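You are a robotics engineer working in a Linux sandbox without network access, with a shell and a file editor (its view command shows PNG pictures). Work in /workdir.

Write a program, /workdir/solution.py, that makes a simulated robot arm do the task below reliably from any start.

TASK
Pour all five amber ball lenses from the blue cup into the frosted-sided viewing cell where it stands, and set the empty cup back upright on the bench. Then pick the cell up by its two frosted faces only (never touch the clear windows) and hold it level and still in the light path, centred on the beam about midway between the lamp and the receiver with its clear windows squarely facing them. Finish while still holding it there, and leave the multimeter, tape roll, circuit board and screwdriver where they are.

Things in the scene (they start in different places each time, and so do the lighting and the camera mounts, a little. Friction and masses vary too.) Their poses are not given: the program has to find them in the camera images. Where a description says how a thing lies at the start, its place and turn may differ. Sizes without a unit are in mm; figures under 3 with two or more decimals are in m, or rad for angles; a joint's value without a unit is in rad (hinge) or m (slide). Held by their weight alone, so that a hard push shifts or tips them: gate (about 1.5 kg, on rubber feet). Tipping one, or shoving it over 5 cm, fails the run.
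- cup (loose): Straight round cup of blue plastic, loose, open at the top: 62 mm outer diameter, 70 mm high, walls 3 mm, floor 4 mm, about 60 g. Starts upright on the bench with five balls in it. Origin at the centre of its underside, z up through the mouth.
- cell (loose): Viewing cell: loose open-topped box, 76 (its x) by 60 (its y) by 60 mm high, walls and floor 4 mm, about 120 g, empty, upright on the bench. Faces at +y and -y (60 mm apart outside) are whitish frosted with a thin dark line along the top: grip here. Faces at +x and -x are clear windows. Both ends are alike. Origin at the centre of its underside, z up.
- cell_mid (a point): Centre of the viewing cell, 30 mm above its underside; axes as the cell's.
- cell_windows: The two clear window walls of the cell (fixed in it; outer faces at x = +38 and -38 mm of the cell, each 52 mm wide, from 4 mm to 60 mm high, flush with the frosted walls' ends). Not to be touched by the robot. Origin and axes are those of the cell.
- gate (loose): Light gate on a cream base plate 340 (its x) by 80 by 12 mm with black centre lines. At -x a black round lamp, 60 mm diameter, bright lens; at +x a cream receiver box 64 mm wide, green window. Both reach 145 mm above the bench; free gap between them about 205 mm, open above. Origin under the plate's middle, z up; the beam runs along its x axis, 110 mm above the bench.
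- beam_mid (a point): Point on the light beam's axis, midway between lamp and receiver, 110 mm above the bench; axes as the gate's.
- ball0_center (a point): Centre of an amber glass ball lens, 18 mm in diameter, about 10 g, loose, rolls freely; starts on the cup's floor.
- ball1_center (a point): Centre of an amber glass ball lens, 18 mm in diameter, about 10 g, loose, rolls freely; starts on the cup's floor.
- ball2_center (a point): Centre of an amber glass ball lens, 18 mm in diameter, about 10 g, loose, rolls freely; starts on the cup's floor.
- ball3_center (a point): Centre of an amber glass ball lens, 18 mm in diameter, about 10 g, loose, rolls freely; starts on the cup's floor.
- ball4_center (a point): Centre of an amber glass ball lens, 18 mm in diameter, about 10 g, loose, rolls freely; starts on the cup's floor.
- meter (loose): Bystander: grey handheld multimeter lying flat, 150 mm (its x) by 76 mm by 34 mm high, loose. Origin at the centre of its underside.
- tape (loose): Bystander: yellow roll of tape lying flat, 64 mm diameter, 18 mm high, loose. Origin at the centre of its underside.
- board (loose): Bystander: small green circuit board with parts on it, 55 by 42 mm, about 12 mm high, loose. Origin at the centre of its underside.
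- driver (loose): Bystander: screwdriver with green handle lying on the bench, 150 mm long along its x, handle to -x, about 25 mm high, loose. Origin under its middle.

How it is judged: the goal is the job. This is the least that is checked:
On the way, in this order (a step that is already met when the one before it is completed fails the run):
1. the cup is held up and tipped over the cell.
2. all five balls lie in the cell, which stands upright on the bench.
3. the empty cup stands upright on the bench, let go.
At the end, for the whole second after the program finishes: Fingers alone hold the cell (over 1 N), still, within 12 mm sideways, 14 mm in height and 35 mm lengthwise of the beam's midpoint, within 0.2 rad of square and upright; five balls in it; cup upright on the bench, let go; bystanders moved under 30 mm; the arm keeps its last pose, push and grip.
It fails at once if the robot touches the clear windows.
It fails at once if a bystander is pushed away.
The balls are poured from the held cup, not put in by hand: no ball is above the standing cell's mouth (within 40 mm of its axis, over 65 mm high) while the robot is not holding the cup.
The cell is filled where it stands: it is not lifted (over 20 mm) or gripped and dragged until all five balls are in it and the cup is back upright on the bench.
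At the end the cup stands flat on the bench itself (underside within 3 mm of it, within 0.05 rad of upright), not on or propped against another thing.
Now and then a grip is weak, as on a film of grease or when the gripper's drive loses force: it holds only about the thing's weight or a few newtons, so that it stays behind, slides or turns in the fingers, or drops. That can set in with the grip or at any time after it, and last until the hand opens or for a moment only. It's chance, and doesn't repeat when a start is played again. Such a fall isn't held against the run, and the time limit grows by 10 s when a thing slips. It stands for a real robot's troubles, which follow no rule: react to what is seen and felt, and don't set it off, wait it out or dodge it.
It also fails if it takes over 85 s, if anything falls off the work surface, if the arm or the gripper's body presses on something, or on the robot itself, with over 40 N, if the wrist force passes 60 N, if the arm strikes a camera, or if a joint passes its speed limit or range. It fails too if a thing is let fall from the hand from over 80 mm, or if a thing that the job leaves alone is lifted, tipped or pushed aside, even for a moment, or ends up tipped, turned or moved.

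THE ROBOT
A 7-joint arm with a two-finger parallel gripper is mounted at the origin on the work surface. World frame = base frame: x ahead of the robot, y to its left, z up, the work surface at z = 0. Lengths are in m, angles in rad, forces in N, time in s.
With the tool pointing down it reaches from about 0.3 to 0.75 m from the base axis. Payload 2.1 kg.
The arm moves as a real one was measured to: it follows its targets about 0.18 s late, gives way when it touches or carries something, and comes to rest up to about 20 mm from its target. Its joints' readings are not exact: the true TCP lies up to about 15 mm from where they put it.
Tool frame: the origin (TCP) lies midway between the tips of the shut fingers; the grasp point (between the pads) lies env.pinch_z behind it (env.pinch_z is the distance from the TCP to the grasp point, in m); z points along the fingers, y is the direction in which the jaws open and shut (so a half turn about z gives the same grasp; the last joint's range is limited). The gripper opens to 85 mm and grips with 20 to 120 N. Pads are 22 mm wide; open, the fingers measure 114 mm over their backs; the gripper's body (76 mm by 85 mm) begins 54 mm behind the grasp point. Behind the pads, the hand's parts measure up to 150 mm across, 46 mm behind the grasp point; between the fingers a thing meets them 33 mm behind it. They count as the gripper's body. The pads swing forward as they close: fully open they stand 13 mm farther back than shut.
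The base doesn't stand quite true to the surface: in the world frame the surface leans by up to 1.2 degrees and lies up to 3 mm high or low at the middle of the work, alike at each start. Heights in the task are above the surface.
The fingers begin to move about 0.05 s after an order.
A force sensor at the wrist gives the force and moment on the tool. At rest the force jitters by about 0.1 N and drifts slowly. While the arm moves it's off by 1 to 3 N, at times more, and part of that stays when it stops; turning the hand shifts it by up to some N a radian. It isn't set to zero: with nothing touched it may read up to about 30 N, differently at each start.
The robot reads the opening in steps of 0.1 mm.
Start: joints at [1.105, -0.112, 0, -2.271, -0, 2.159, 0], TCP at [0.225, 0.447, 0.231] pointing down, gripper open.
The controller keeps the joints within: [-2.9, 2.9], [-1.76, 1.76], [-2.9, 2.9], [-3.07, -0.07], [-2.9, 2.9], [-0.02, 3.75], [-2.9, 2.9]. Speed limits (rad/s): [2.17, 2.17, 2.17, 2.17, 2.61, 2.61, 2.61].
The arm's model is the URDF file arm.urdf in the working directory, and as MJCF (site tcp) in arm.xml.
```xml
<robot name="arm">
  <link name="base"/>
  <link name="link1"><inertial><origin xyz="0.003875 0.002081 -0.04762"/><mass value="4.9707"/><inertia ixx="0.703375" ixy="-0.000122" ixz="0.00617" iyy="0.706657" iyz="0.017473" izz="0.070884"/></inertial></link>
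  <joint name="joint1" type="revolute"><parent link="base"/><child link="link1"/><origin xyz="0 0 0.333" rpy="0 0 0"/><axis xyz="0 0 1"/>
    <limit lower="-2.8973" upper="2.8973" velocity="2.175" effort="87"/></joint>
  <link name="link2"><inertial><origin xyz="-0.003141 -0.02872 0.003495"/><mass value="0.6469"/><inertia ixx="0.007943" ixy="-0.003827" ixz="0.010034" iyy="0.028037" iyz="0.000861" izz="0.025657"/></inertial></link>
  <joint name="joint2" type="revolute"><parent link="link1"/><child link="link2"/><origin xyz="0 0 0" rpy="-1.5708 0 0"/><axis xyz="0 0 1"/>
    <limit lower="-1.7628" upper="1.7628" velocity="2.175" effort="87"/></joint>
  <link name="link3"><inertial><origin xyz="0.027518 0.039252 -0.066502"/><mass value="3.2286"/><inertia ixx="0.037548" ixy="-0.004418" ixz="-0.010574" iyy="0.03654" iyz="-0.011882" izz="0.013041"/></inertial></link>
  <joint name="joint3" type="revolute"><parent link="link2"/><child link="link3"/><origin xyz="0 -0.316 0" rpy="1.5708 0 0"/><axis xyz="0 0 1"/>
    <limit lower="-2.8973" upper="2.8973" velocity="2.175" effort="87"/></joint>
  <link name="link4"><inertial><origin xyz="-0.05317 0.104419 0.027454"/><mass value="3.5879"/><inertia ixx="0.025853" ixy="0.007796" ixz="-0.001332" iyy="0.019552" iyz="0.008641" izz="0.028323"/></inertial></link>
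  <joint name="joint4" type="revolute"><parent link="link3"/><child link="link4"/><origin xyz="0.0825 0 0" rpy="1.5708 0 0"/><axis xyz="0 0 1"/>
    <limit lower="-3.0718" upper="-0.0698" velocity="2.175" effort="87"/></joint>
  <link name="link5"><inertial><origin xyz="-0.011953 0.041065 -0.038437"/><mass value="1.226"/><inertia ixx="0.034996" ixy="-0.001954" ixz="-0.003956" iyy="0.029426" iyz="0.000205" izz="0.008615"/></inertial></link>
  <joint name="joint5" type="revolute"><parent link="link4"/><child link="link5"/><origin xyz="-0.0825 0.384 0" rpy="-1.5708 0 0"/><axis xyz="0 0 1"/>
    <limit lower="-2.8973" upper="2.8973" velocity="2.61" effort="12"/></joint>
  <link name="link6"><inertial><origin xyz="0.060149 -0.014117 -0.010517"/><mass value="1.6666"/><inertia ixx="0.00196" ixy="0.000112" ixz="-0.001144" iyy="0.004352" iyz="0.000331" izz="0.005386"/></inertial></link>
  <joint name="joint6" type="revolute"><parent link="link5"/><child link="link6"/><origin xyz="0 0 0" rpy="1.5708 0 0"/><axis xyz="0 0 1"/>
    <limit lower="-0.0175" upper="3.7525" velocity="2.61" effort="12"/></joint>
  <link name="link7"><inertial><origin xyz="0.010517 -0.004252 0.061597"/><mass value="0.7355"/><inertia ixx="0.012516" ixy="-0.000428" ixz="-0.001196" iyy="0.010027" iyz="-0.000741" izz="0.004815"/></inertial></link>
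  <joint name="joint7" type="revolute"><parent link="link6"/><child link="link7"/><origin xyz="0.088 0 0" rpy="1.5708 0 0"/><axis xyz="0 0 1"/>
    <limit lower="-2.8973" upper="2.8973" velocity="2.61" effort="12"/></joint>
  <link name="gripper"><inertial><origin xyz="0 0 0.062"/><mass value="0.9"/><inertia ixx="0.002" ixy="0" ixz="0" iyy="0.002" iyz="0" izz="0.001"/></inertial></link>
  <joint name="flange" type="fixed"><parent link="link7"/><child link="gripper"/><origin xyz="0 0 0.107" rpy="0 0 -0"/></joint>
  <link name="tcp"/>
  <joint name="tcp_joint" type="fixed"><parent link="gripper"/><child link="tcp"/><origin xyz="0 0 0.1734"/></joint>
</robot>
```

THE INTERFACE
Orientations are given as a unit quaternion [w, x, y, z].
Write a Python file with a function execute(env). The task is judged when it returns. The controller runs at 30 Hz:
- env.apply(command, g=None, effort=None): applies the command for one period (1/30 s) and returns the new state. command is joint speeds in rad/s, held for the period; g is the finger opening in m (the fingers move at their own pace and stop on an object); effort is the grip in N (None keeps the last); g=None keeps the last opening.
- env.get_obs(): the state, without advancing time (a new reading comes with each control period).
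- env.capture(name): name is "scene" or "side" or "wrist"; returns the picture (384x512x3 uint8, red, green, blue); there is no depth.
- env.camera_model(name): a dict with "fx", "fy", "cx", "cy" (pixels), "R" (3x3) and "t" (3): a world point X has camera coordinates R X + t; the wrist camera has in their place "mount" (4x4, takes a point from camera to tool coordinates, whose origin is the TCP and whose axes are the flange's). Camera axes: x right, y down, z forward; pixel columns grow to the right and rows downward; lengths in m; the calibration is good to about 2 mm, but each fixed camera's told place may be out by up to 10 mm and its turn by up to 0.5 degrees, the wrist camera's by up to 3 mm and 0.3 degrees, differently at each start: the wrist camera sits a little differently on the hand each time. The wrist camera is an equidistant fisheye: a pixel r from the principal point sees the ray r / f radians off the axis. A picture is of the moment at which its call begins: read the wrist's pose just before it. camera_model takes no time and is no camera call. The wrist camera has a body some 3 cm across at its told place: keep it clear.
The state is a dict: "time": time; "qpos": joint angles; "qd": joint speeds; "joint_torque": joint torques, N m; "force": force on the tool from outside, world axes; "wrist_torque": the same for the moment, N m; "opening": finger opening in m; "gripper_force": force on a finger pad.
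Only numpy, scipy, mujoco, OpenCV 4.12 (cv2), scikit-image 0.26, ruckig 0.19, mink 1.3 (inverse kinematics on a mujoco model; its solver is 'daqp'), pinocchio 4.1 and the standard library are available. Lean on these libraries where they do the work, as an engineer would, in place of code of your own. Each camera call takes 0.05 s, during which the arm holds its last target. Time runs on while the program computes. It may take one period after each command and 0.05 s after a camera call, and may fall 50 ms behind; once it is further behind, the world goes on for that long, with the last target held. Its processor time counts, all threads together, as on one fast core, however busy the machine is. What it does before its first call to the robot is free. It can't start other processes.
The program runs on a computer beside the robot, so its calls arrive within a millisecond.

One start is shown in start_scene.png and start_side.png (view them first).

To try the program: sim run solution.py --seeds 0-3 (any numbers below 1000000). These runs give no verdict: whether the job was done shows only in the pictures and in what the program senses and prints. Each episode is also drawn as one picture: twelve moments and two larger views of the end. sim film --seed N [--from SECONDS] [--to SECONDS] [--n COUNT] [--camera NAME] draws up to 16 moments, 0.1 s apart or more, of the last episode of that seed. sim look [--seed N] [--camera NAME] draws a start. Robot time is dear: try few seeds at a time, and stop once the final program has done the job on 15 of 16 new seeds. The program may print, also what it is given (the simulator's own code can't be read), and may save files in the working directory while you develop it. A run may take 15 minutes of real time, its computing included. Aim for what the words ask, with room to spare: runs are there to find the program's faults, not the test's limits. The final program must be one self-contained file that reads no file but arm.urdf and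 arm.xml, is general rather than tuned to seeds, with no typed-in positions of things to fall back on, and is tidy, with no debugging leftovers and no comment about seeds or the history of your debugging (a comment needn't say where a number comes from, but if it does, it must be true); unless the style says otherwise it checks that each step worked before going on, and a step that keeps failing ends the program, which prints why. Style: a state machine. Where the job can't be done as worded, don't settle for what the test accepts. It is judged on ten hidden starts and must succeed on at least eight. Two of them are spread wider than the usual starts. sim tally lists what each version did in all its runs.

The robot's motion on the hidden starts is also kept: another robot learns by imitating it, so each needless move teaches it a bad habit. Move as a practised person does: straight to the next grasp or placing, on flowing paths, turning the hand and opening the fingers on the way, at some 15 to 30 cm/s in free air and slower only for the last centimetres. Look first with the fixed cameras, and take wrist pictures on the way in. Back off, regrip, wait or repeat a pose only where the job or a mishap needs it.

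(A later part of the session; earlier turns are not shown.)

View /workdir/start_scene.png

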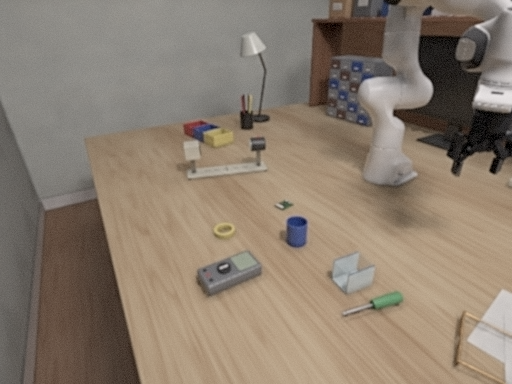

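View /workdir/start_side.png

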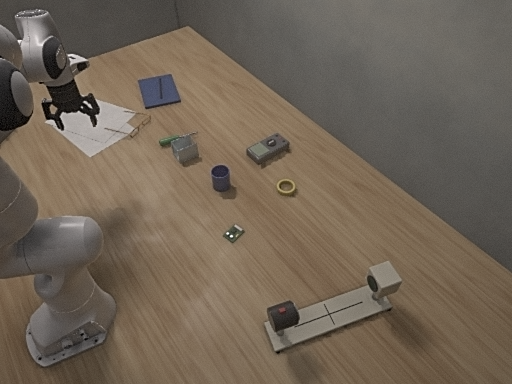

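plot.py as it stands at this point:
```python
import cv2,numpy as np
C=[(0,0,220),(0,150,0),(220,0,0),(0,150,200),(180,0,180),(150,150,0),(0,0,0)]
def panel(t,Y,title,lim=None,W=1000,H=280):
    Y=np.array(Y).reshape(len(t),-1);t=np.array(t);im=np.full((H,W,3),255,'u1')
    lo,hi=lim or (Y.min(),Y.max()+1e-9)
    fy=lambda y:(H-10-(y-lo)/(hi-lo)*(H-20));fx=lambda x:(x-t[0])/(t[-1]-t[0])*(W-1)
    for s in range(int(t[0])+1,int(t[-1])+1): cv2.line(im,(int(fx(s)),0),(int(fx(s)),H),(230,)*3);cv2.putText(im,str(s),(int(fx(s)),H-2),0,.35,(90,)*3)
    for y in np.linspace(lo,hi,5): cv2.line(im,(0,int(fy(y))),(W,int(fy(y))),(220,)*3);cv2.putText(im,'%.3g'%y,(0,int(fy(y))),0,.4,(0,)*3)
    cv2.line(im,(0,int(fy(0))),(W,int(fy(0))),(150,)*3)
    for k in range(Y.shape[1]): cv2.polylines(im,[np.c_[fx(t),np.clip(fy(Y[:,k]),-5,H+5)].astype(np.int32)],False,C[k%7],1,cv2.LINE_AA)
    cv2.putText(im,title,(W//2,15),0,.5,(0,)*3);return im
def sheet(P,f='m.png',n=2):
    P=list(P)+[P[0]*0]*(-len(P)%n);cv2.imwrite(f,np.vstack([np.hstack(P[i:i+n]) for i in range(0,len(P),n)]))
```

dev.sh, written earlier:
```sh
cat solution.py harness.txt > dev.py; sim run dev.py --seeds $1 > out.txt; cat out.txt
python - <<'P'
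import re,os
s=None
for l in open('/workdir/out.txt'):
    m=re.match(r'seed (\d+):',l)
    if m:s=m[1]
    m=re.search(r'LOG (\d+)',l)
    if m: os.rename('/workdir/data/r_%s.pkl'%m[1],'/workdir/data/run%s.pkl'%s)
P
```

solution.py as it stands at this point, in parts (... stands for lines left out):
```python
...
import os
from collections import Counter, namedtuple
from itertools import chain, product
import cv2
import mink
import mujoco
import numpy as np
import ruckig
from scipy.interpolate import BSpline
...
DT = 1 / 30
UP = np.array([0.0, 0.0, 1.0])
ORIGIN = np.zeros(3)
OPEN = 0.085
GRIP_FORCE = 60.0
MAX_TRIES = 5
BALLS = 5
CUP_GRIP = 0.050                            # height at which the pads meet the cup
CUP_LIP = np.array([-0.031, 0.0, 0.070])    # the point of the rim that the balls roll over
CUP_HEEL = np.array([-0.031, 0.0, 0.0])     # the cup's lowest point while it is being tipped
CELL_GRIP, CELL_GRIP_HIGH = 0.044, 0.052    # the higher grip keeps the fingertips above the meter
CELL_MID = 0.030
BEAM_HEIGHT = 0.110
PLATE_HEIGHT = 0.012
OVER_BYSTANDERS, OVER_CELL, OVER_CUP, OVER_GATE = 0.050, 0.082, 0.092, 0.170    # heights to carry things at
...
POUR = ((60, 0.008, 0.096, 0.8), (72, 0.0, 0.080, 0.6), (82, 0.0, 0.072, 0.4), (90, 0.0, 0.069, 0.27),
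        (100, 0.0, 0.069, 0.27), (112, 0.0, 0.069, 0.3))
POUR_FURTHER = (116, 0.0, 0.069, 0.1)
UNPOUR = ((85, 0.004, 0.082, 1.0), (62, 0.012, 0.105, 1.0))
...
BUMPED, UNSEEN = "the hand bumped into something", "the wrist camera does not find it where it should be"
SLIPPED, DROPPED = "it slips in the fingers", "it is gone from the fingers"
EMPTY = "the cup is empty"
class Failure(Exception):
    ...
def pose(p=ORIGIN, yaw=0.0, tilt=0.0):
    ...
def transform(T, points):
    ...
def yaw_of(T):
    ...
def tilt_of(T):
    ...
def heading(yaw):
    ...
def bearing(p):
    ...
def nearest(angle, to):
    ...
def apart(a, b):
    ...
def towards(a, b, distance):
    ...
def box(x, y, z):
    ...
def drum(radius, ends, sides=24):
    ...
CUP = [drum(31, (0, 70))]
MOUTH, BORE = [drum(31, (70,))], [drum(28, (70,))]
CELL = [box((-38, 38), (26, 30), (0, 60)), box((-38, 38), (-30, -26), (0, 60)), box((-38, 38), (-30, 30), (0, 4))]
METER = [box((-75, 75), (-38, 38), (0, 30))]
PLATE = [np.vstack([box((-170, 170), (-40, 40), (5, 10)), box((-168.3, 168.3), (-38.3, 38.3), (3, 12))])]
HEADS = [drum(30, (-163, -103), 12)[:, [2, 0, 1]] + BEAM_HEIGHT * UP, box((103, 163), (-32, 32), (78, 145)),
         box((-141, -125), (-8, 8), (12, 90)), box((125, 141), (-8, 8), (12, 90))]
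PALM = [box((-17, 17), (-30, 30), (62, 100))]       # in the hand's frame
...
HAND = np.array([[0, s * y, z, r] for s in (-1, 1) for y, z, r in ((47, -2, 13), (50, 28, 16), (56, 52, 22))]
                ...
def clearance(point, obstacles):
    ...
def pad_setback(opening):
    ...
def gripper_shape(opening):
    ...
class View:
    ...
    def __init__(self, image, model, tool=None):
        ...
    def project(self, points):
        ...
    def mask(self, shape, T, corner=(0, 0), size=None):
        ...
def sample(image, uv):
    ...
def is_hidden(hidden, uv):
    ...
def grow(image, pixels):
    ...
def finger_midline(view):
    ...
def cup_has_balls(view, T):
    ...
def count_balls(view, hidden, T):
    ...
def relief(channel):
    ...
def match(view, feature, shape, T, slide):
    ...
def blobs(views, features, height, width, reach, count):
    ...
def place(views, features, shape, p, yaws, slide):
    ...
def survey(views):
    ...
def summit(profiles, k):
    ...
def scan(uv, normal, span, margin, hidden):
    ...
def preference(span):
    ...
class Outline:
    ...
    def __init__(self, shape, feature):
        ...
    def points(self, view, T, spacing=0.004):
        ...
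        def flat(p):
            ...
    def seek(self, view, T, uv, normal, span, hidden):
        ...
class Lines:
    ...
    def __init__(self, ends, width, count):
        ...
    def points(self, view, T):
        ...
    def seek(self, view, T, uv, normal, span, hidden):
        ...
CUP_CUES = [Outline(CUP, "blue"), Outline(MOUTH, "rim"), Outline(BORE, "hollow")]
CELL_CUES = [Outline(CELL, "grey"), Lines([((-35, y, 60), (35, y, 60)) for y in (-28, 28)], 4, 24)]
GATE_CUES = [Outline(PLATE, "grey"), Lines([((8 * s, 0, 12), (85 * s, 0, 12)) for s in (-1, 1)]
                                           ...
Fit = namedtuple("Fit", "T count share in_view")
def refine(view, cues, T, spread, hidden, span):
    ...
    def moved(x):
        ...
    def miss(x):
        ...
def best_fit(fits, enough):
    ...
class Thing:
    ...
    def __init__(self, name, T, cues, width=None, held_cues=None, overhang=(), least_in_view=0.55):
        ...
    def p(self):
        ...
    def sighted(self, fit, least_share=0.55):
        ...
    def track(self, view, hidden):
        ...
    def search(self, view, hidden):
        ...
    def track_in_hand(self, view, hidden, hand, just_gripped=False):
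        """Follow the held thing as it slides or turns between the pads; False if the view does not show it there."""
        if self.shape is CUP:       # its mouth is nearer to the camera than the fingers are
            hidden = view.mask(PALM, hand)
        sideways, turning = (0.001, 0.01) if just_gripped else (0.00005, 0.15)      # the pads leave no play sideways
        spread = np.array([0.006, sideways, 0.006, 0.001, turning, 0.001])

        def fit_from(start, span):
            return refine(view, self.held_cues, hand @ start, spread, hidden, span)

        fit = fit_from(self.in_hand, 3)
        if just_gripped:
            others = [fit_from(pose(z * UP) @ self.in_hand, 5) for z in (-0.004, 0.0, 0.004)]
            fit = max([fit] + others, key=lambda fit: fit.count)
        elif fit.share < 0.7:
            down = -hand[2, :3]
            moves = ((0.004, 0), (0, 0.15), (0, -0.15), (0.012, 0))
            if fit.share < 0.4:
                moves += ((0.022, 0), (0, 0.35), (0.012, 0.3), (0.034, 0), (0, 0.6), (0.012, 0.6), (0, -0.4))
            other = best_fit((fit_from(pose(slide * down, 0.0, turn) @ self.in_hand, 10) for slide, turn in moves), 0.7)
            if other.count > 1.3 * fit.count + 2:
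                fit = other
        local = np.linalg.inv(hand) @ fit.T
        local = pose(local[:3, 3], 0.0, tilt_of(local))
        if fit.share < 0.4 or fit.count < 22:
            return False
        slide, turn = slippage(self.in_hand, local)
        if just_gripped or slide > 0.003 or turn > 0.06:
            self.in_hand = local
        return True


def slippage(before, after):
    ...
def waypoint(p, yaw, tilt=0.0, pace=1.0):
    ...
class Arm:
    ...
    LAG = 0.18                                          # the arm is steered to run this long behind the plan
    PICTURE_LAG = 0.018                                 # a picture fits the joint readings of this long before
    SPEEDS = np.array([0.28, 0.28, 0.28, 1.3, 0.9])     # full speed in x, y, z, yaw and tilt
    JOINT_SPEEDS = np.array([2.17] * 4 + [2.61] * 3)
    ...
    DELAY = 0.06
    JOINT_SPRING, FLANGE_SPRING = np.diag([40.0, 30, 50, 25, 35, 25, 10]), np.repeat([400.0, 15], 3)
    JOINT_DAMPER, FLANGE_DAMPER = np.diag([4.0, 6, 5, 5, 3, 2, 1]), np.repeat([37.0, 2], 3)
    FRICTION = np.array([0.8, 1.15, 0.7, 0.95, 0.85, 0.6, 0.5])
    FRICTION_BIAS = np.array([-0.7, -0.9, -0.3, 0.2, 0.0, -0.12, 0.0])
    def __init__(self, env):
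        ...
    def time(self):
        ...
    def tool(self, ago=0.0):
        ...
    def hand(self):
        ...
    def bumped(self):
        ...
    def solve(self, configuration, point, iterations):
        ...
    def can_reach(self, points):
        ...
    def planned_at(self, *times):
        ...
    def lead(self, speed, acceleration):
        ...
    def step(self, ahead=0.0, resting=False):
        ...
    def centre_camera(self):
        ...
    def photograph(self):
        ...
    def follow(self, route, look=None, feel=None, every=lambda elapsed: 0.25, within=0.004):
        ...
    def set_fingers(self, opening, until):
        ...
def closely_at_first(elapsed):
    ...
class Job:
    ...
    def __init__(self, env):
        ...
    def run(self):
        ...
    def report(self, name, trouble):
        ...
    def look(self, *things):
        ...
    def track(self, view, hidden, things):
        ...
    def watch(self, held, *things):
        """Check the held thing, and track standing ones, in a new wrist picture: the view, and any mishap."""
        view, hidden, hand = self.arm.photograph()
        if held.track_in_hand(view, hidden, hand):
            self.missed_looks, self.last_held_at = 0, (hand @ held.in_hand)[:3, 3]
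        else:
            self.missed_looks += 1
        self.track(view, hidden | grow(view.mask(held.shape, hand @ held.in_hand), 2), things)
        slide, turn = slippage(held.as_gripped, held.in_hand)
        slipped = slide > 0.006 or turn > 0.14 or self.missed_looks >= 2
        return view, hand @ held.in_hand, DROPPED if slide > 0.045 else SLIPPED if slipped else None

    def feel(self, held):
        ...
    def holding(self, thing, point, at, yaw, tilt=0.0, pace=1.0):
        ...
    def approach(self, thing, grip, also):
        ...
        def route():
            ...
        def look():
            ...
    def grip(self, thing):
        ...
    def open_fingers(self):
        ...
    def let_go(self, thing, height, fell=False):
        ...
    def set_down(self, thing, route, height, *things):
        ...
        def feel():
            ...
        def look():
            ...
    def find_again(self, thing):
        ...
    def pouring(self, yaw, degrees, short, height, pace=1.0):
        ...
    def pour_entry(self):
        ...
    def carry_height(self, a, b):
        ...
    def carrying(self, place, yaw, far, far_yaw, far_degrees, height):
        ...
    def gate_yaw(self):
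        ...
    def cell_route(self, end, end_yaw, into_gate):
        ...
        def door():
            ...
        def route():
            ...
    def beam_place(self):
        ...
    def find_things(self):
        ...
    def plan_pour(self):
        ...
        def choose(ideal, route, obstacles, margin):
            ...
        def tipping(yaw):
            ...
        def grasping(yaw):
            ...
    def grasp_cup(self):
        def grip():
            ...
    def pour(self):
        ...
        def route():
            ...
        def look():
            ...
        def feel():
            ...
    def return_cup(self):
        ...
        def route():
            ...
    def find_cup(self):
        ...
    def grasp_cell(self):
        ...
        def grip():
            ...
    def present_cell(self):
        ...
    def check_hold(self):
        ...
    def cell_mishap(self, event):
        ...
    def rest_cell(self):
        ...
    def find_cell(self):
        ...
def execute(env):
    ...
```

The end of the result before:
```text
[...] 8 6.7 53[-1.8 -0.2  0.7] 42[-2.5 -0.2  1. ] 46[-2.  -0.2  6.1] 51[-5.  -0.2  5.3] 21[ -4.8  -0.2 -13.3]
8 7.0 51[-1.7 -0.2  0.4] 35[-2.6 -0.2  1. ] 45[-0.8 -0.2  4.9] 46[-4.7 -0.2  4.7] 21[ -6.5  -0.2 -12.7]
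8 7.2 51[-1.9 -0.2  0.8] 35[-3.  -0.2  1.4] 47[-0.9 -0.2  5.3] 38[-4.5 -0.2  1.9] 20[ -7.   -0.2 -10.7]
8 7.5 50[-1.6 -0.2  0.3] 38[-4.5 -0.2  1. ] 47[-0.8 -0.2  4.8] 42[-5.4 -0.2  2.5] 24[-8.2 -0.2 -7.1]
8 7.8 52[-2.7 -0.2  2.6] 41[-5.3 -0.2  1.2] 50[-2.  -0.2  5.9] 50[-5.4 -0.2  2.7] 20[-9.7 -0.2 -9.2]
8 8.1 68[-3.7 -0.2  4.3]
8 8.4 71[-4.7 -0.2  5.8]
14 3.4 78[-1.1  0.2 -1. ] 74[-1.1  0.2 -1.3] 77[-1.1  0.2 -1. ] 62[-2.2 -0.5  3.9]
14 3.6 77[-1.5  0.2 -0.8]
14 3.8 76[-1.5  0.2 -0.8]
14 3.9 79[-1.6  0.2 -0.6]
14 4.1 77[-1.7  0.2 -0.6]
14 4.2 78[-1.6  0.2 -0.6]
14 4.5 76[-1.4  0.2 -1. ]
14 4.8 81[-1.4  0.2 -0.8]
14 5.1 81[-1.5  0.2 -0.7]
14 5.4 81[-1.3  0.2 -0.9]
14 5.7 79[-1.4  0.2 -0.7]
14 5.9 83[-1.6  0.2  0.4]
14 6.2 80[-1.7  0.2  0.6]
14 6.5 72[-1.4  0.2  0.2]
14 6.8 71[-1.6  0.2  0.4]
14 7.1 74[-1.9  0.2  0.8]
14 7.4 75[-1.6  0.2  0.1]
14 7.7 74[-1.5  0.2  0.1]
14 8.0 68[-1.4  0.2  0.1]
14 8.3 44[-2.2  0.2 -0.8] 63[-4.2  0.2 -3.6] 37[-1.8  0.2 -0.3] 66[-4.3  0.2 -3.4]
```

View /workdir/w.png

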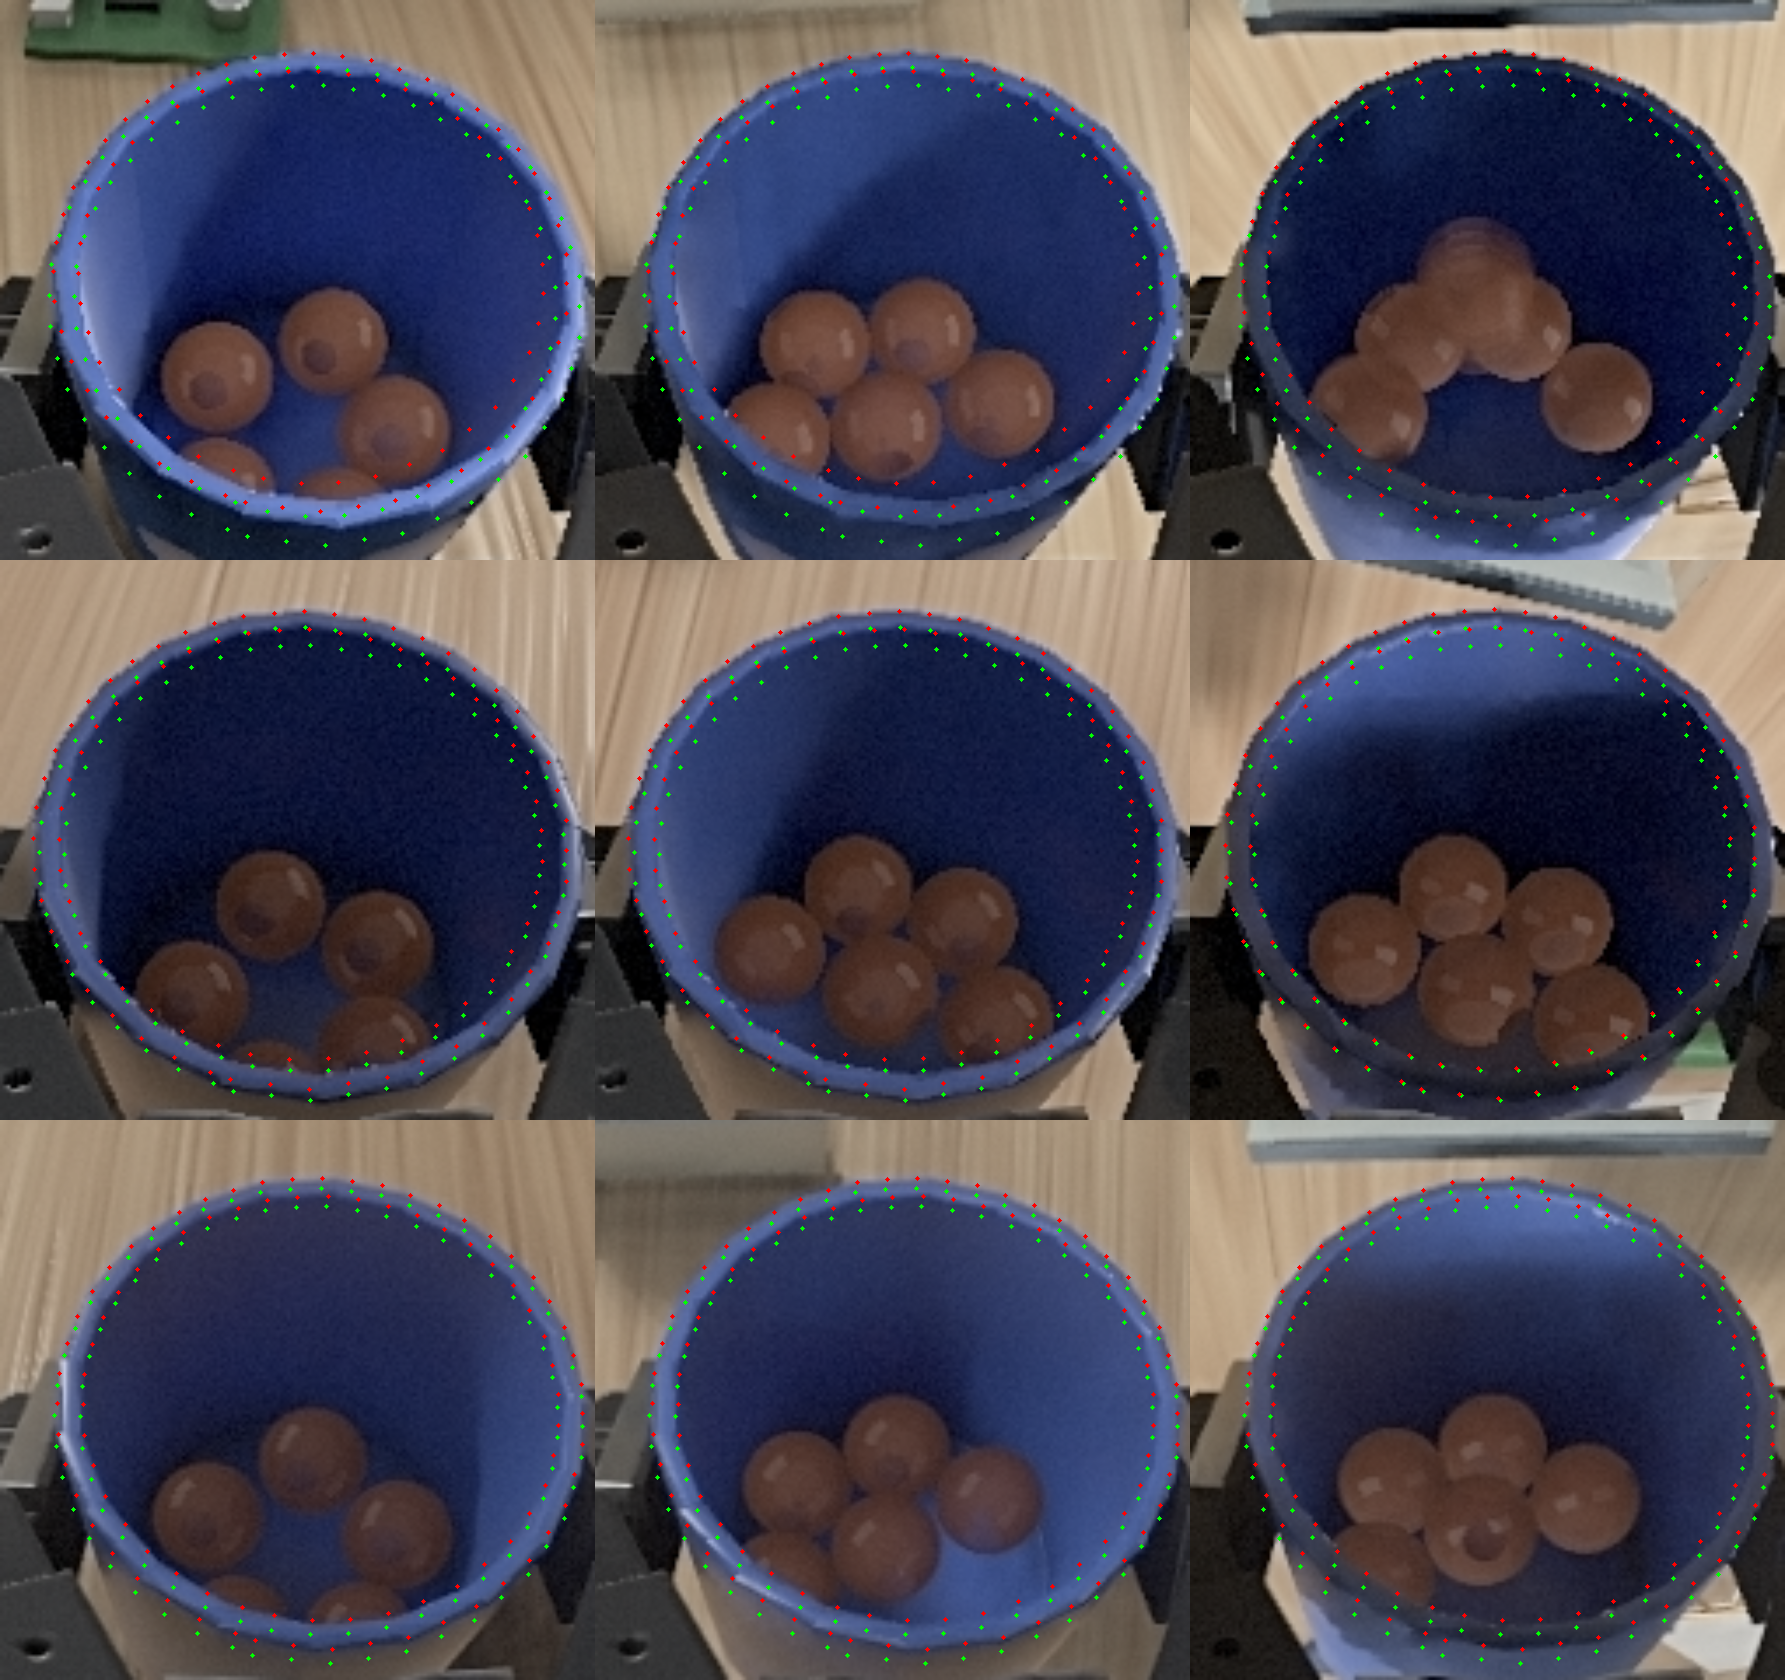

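```bash
cd /workdir && python - <<'P'
s=open('solution.py').read()
def r(a,b):
    global s
    assert s.count(a)==1,a
    s=s.replace(a,b)
r('''            others = [fit_from(pose(z * UP) @ self.in_hand, 5) for z in (-0.004, 0.0, 0.004)]
''','''            steps = (-0.003, 0.0, 0.003)
            others = [fit_from(pose(shift) @ self.in_hand, 5) for shift in product(steps, [0.0], steps)]
''')
r("slipped = slide > 0.006","slipped = slide > 0.008")
open('solution.py','w').write(s)
P
python rep2.py
```

```text
4 cup [-1.2  0.3  0. ] 0.65/0.78
4 cell [0.1 0.  1.4] 0.70/0.89
5 cup [-1.2  0.6 -0.6] 0.76/0.84
5 cell [0.6 0.2 0.5] 0.62/0.86
6 cup [-0.9  0.3 -0.3] 0.77/0.85
6 cell [ 0.3 -0.4  0.6] 0.69/0.75
7 cup [-1.6 -0.2 -0.6] 0.71/0.84
7 cell [-0.  -0.4  1.9] 0.70/0.87
8 cup [-3.1  0.2  2.7] 0.59/0.68 8.7:3mm/0.02
8 cell [-0.1 -0.   1.5] 0.73/0.81
9 cup [-1.   0.6  0.9] 0.66/0.78
9 cell [-0.3 -0.2  1.6] 0.70/0.86
10 cup [-1.1  0.6  0.2] 0.55/0.85 4.5:4mm/0.00
10 cup [-1.1  0.4  0.3] 0.75/0.84
10 cell [-0.2 -0.1 -0.1] 0.65/0.86
11 cup [-1.   0.7 -0.9] 0.70/0.80
11 cell [-0.2  0.4  2.5] 0.28/0.74 15.4:7mm/0.00 15.7:35mm/0.02
11 cell [0.3 0.4 1.6] 0.23/0.77 18.4:8mm/0.02 18.6:37mm/0.03 19.0:34mm/0.04
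11 cell [0.2 0.4 1.5] 0.63/0.91
12 cup [-2.   0.2 -0.9] 0.61/0.74
12 cell [-0.2  0.4  1.5] 0.00/0.78 21.3:45mm/0.06 21.6:X
13 cup [-0.6  0.5  0.3] 0.11/0.86 5.1:X
13 cup [-0.7  0.6 -0.5] 0.69/0.81
13 cell [-0.1  0.1  0.6] 0.69/0.81
14 cup [-1.   0.2 -0.9] 0.47/0.81 8.3:4mm/0.02
14 cell [-0.2 -0.   0.7] 0.71/0.78
15 cup [-1.1  0.5 -1.4] 0.49/0.65 4.3:1mm/0.06 4.6:6mm/0.03
15 cup [-2.7  0.3 -0. ] 0.68/0.78
15 cell [-0.1 -0.1  1.6] 0.50/0.74 22.5:9mm/0.04
15 cell [-1.8 -0.   1.4] 0.47/0.65
16 cup [-0.6  0.8  0.5] 0.70/0.77
16 cell [ 0.4 -0.3  1.1] 0.70/0.77 17.7:6mm/0.04
16 cell [ 0.1 -0.3  1.3] 0.58/0.77
17 cup [-0.6  0.7 -0.9] 0.76/0.85
17 cell [0.8 0.4 0.3] 0.65/0.92
18 cup [-2.   0.4  0.2] 0.69/0.73
18 cell [-0.   0.1  1.5] 0.71/0.78
19 cup [-1.   0.5 -0.7] 0.67/0.80
19 cell [ 0.5  0.  -0.3] 0.67/0.80
20 cup [-0.7  0.2 -1.3] 0.44/0.75 4.4:9mm/0.02
20 cup [-0.3  0.4 -1.2] 0.62/0.74
20 cell [ 0.2 -0.4 -0.2] 0.71/0.82
21 cup [ 0.7 -0.  -1.6] 0.78/0.85
21 cell [ 0.  -0.1 -0.6] 0.62/0.79
101 cup [-1.1  0.3 -0.8] 0.68/0.81
101 cell [-0.1  0.1  2.1] 0.48/0.67 19.3:4mm/0.02
101 cell [ 0.1 -0.1 -1.1] 0.55/0.72
102 cup [-1.   0.  -1.6] 0.71/0.80
102 cell [0.3 0.3 0.4] 0.59/0.80
```

```bash
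cd /workdir && python -m pyflakes solution.py; awk 'length>120{print FNR": "$0}' solution.py; python fake2.py; md5sum solution.py; sim run solution.py --seeds 200-203
```

```text
160 {'hand-heads': (38, 77), 'hand-cell': (17, 35), 'cup-cell': (7, 9), 'cup-heads': (114, 613), 'cell-heads': (62, 64), 'cell-cup': (20, 438), 'hand-cup': (44, 379), 'cell-plate': (66, 69), 'T': (17, 24), 'n': (8, 8), 'sp': (0.44, 0.76), 'q4': (-2.15, -0.48)}
be3e77efba2f84bd2024a41bc1b590fa  solution.py
seed 200: ran (20.18 s, 0.25 s of it while the program computed)
  peaks (forces smoothed over 0.04 s; joint_speed as a share of its limit): {'wrist_N': 5.04, 'joint_speed': 0.62}
  printed:
      0.0 s  find_things
      0.0 s  plan_pour
      0.0 s  grasp_cup
      3.8 s  pour
      8.4 s  return_cup
     12.2 s  grasp_cell
     16.0 s  present_cell
     18.6 s  check_hold
    Done: the cell is held -1 mm along, +0 mm beside and +2 mm above the beam's midpoint, -0.00 rad from square.
seed 201: ran (20.66 s, 0.23 s of it while the program computed)
  peaks (forces smoothed over 0.04 s; joint_speed as a share of its limit): {'wrist_N': 4.97, 'joint_speed': 0.67}
  printed:
      0.0 s  find_things
      0.0 s  plan_pour
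      0.0 s  grasp_cup
      3.6 s  pour
      8.6 s  return_cup
     12.9 s  grasp_cell
     16.9 s  present_cell
     19.0 s  check_hold
    Done: the cell is held -0 mm along, +1 mm beside and -0 mm above the beam's midpoint, -0.00 rad from square.
seed 202: ran (22.22 s, 0.23 s of it while the program computed)
  peaks (forces smoothed over 0.04 s; joint_speed as a share of its limit): {'wrist_N': 5.26, 'joint_speed': 0.56}
  printed:
      0.0 s  find_things
      0.0 s  plan_pour
      0.0 s  grasp_cup
      3.9 s  pour
      8.8 s  return_cup
     12.8 s  grasp_cell
     16.4 s  present_cell
     20.6 s  check_hold
    Done: the cell is held -1 mm along, +2 mm beside and +2 mm above the beam's midpoint, -0.00 rad from square.
seed 203: ran (19.45 s, 0.25 s of it while the program computed)
  peaks (forces smoothed over 0.04 s; joint_speed as a share of its limit): {'wrist_N': 6.53, 'joint_speed': 0.65}
  printed:
      0.0 s  find_things
      0.0 s  plan_pour
      0.0 s  grasp_cup
      4.0 s  pour
      8.3 s  return_cup
     11.8 s  grasp_cell
     15.6 s  present_cell
     17.8 s  check_hold
    Done: the cell is held -1 mm along, +1 mm beside and +1 mm above the beam's midpoint, -0.00 rad from square.
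seed 200 drawn, picture: /workdir/pics/film_82_200.png
seed 201 drawn, picture: /workdir/pics/film_82_201.png
seed 202 drawn, picture: /workdir/pics/film_82_202.png
seed 203 drawn, picture: /workdir/pics/film_82_203.png
4 run
```

View /workdir/pics/film_82_202.png

```bash
cd /workdir && sim run solution.py --seeds 204-209 | grep -v 'find_things\|plan_pour\|printed'
```

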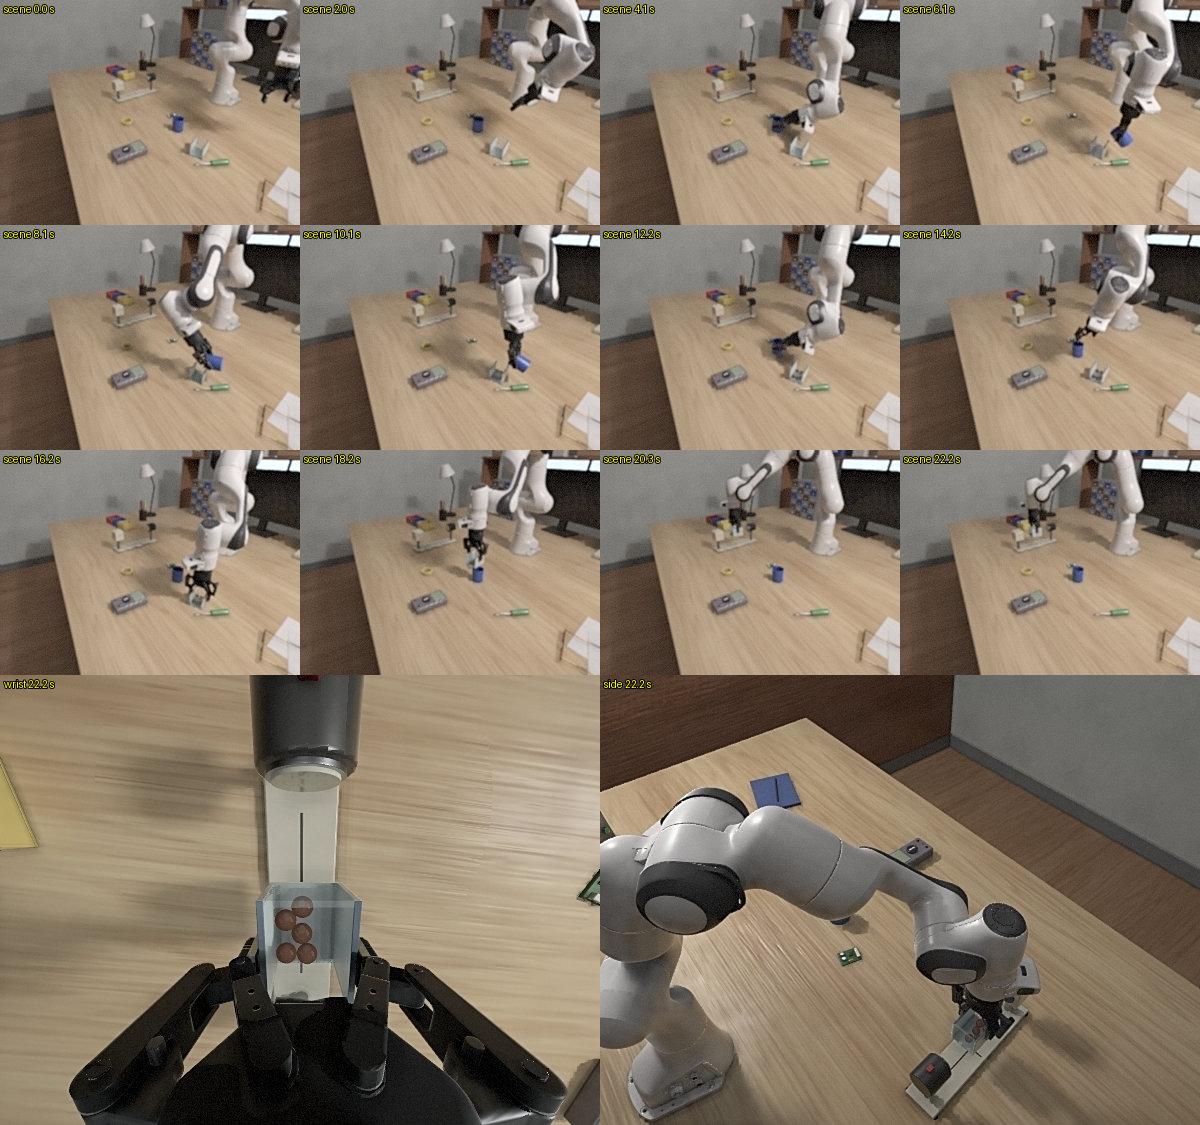

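```text
seed 204: ran (2.72 s, 0.92 s of it while the program computed)
  peaks (forces smoothed over 0.04 s; joint_speed as a share of its limit): {'wrist_N': 0.05, 'joint_speed': 0.0}
      0.0 s    gate: not found in the fixed cameras' pictures
      0.0 s    gate: not found in the fixed cameras' pictures
      0.0 s    gate: not found in the fixed cameras' pictures
      0.0 s    gate: not found in the fixed cameras' pictures
      0.0 s    gate: not found in the fixed cameras' pictures
seed 205: ran (22.22 s, 0.22 s of it while the program computed)
  peaks (forces smoothed over 0.04 s; joint_speed as a share of its limit): {'wrist_N': 8.35, 'joint_speed': 0.75}
      0.0 s  grasp_cup
      3.7 s  pour
      8.9 s  return_cup
     13.5 s  grasp_cell
     18.1 s  present_cell
     20.6 s  check_hold
    Done: the cell is held -1 mm along, +1 mm beside and -2 mm above the beam's midpoint, -0.00 rad from square.
seed 206: ran (25.02 s, 0.22 s of it while the program computed)
  peaks (forces smoothed over 0.04 s; joint_speed as a share of its limit): {'wrist_N': 5.12, 'joint_speed': 0.54}
      0.0 s  grasp_cup
      4.8 s  pour
     10.4 s  return_cup
     15.4 s  grasp_cell
     19.4 s  present_cell
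     23.4 s  check_hold
    Done: the cell is held -0 mm along, +0 mm beside and -0 mm above the beam's midpoint, -0.00 rad from square.
seed 207: ran (23.66 s, 0.21 s of it while the program computed)
  peaks (forces smoothed over 0.04 s; joint_speed as a share of its limit): {'wrist_N': 4.63, 'joint_speed': 0.59}
      0.0 s  grasp_cup
      4.1 s  pour
      9.6 s  return_cup
     14.2 s  grasp_cell
     18.1 s  present_cell
     22.0 s  check_hold
    Done: the cell is held -1 mm along, +1 mm beside and -0 mm above the beam's midpoint, -0.01 rad from square.
seed 208: ran (23.15 s, 0.2 s of it while the program computed)
  peaks (forces smoothed over 0.04 s; joint_speed as a share of its limit): {'wrist_N': 5.35, 'joint_speed': 0.61}
      0.0 s  grasp_cup
      4.5 s  pour
      9.7 s  return_cup
     14.2 s  grasp_cell
     18.0 s  present_cell
     21.5 s  check_hold
    Done: the cell is held -1 mm along, +1 mm beside and +1 mm above the beam's midpoint, -0.00 rad from square.
seed 209: ran (23.55 s, 0.17 s of it while the program computed)
  peaks (forces smoothed over 0.04 s; joint_speed as a share of its limit): {'wrist_N': 5.94, 'joint_speed': 0.62}
      0.0 s  grasp_cup
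      4.5 s  pour
      9.4 s  return_cup
     14.5 s  grasp_cell
     18.2 s  present_cell
     21.9 s  check_hold
    Done: the cell is held -0 mm along, +1 mm beside and -0 mm above the beam's midpoint, -0.01 rad from square.
seed 205 drawn, picture: /workdir/pics/film_88_205.png
seed 206 drawn, picture: /workdir/pics/film_88_206.png
seed 207 drawn, picture: /workdir/pics/film_88_207.png
seed 208 drawn, picture: /workdir/pics/film_88_208.png
seed 209 drawn, picture: /workdir/pics/film_88_209.png
6 run
```

```bash
cd /workdir && bash dev.sh 204 | tail -4; python - <<'P'
import pickle,numpy as np,cv2,solution as S
from plot import sheet
R=pickle.load(open('data/run204.pkl','rb'));P=R['pics'][:2]
V=[S.View(x['im'],x['m']) for x in P]
p0=S.place
def pl(v,f,sh,p,y,sl):
    r=p0(v,f,sh,p,y,sl);print(len(sh),p.round(3),'->',round(r[0],2),r[1].round(3),round(r[2],2),[round(S.match(a,b,sh,S.pose(r[1],r[2]),6)[0],2) for a,b in zip(v,f)]);return r
S.place=pl
print(S.survey(V).keys())
o=[cv2.resize(x['im'][...,::-1],None,fx=1.8,fy=1.8) for x in P]+[cv2.resize(np.dstack([(np.clip(S.relief(v.cool),0,.3)*850).astype(np.uint8)]*3),None,fx=1.8,fy=1.8) for v in V]
sheet(o,'w.png',2)
P
ls data | head -80 | tr '\n' ' '
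```

View /workdir/w.png

```text
      0.0 s    gate: not found in the fixed cameras' pictures
    Stopped: find_things keeps failing (gate: not found in the fixed cameras' pictures)
    LOG 221179046
1 run
1 [0.65 0.24 0.  ] -> 0.98 [0.645 0.233 0.   ] -1.22 [0.98, 0.98]
1 [0.26 0.64 0.  ] -> 0.51 [0.256 0.628 0.   ] -0.39 [0.56, 0.45]
1 [0.41 0.64 0.  ] -> 0.48 [0.415 0.653 0.   ] -0.57 [0.52, 0.46]
5 [0.8  0.17 0.  ] -> 0.46 [0.809 0.184 0.   ] 1.52 [0.32, 0.41]
5 [0.25 0.64 0.  ] -> 0.38 [0.245 0.609 0.   ] 1.2 [0.22, 0.29]
5 [0.48 0.07 0.  ] -> 0.47 [0.45  0.055 0.   ] 0.67 [0.45, 0.51]
5 [0.45  0.055 0.   ] -> 0.48 [0.451 0.048 0.   ] 0.73 [0.44, 0.52]
1 [0.8  0.17 0.  ] -> 0.85 [0.797 0.17  0.   ] 0.21 [0.86, 0.84]
1 [0.48 0.06 0.  ] -> 0.74 [0.487 0.065 0.   ] 0.52 [0.66, 0.8]
1 [0.25 0.64 0.  ] -> 0.55 [0.258 0.646 0.   ] 0.02 [0.56, 0.49]
1 [0.797 0.17  0.   ] -> 0.88 [0.799 0.17  0.   ] 0.41 [0.89, 0.86]
3 [0.48 0.05 0.  ] -> 0.91 [0.478 0.055 0.   ] -0.16 [0.91, 0.93]
3 [0.26 0.64 0.  ] -> 0.58 [0.252 0.624 0.   ] 0.4 [0.57, 0.59]
3 [0.41 0.64 0.  ] -> 0.54 [0.407 0.658 0.   ] -0.31 [0.58, 0.58]
3 [ 0.46 -0.31  0.  ] -> 0.52 [ 0.46  -0.336  0.   ] -2.16 [0.52, 0.53]
3 [0.478 0.055 0.   ] -> 0.92 [0.477 0.054 0.   ] -0.16 [0.91, 0.93]
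dict_keys(['cup', 'meter', 'cell'])
coarse.pkl dyn.npy p_1799213288833.pkl p_1799213289788.pkl p_1799213297703.pkl run0.pkl run1.pkl run10.pkl run101.pkl run102.pkl run11.pkl run12.pkl run13.pkl run14.pkl run15.pkl run16.pkl run17.pkl run18.pkl run19.pkl run2.pkl run20.pkl run204.pkl run21.pkl run3.pkl run4.pkl run5.pkl run6.pkl run7.pkl run8.pkl run9.pkl runf.pkl st00.pkl st01.pkl st02.pkl st03.pkl st04.pkl st05.pkl st06.pkl st07.pkl st08.pkl st09.pkl st10.pkl st11.pkl st12.pkl st13.pkl st14.pkl st15.pkl st16.pkl st17.pkl st18.pkl st19.pkl st20.pkl st21.pkl st22.pkl st23.pkl st24.pkl st25.pkl st26.pkl st27.pkl st28.pkl st29.pkl st30.pkl st31.pkl st32.pkl st33.pkl st34.pkl st35.pkl st36.pkl st37.pkl st38.pkl st39.pkl
```

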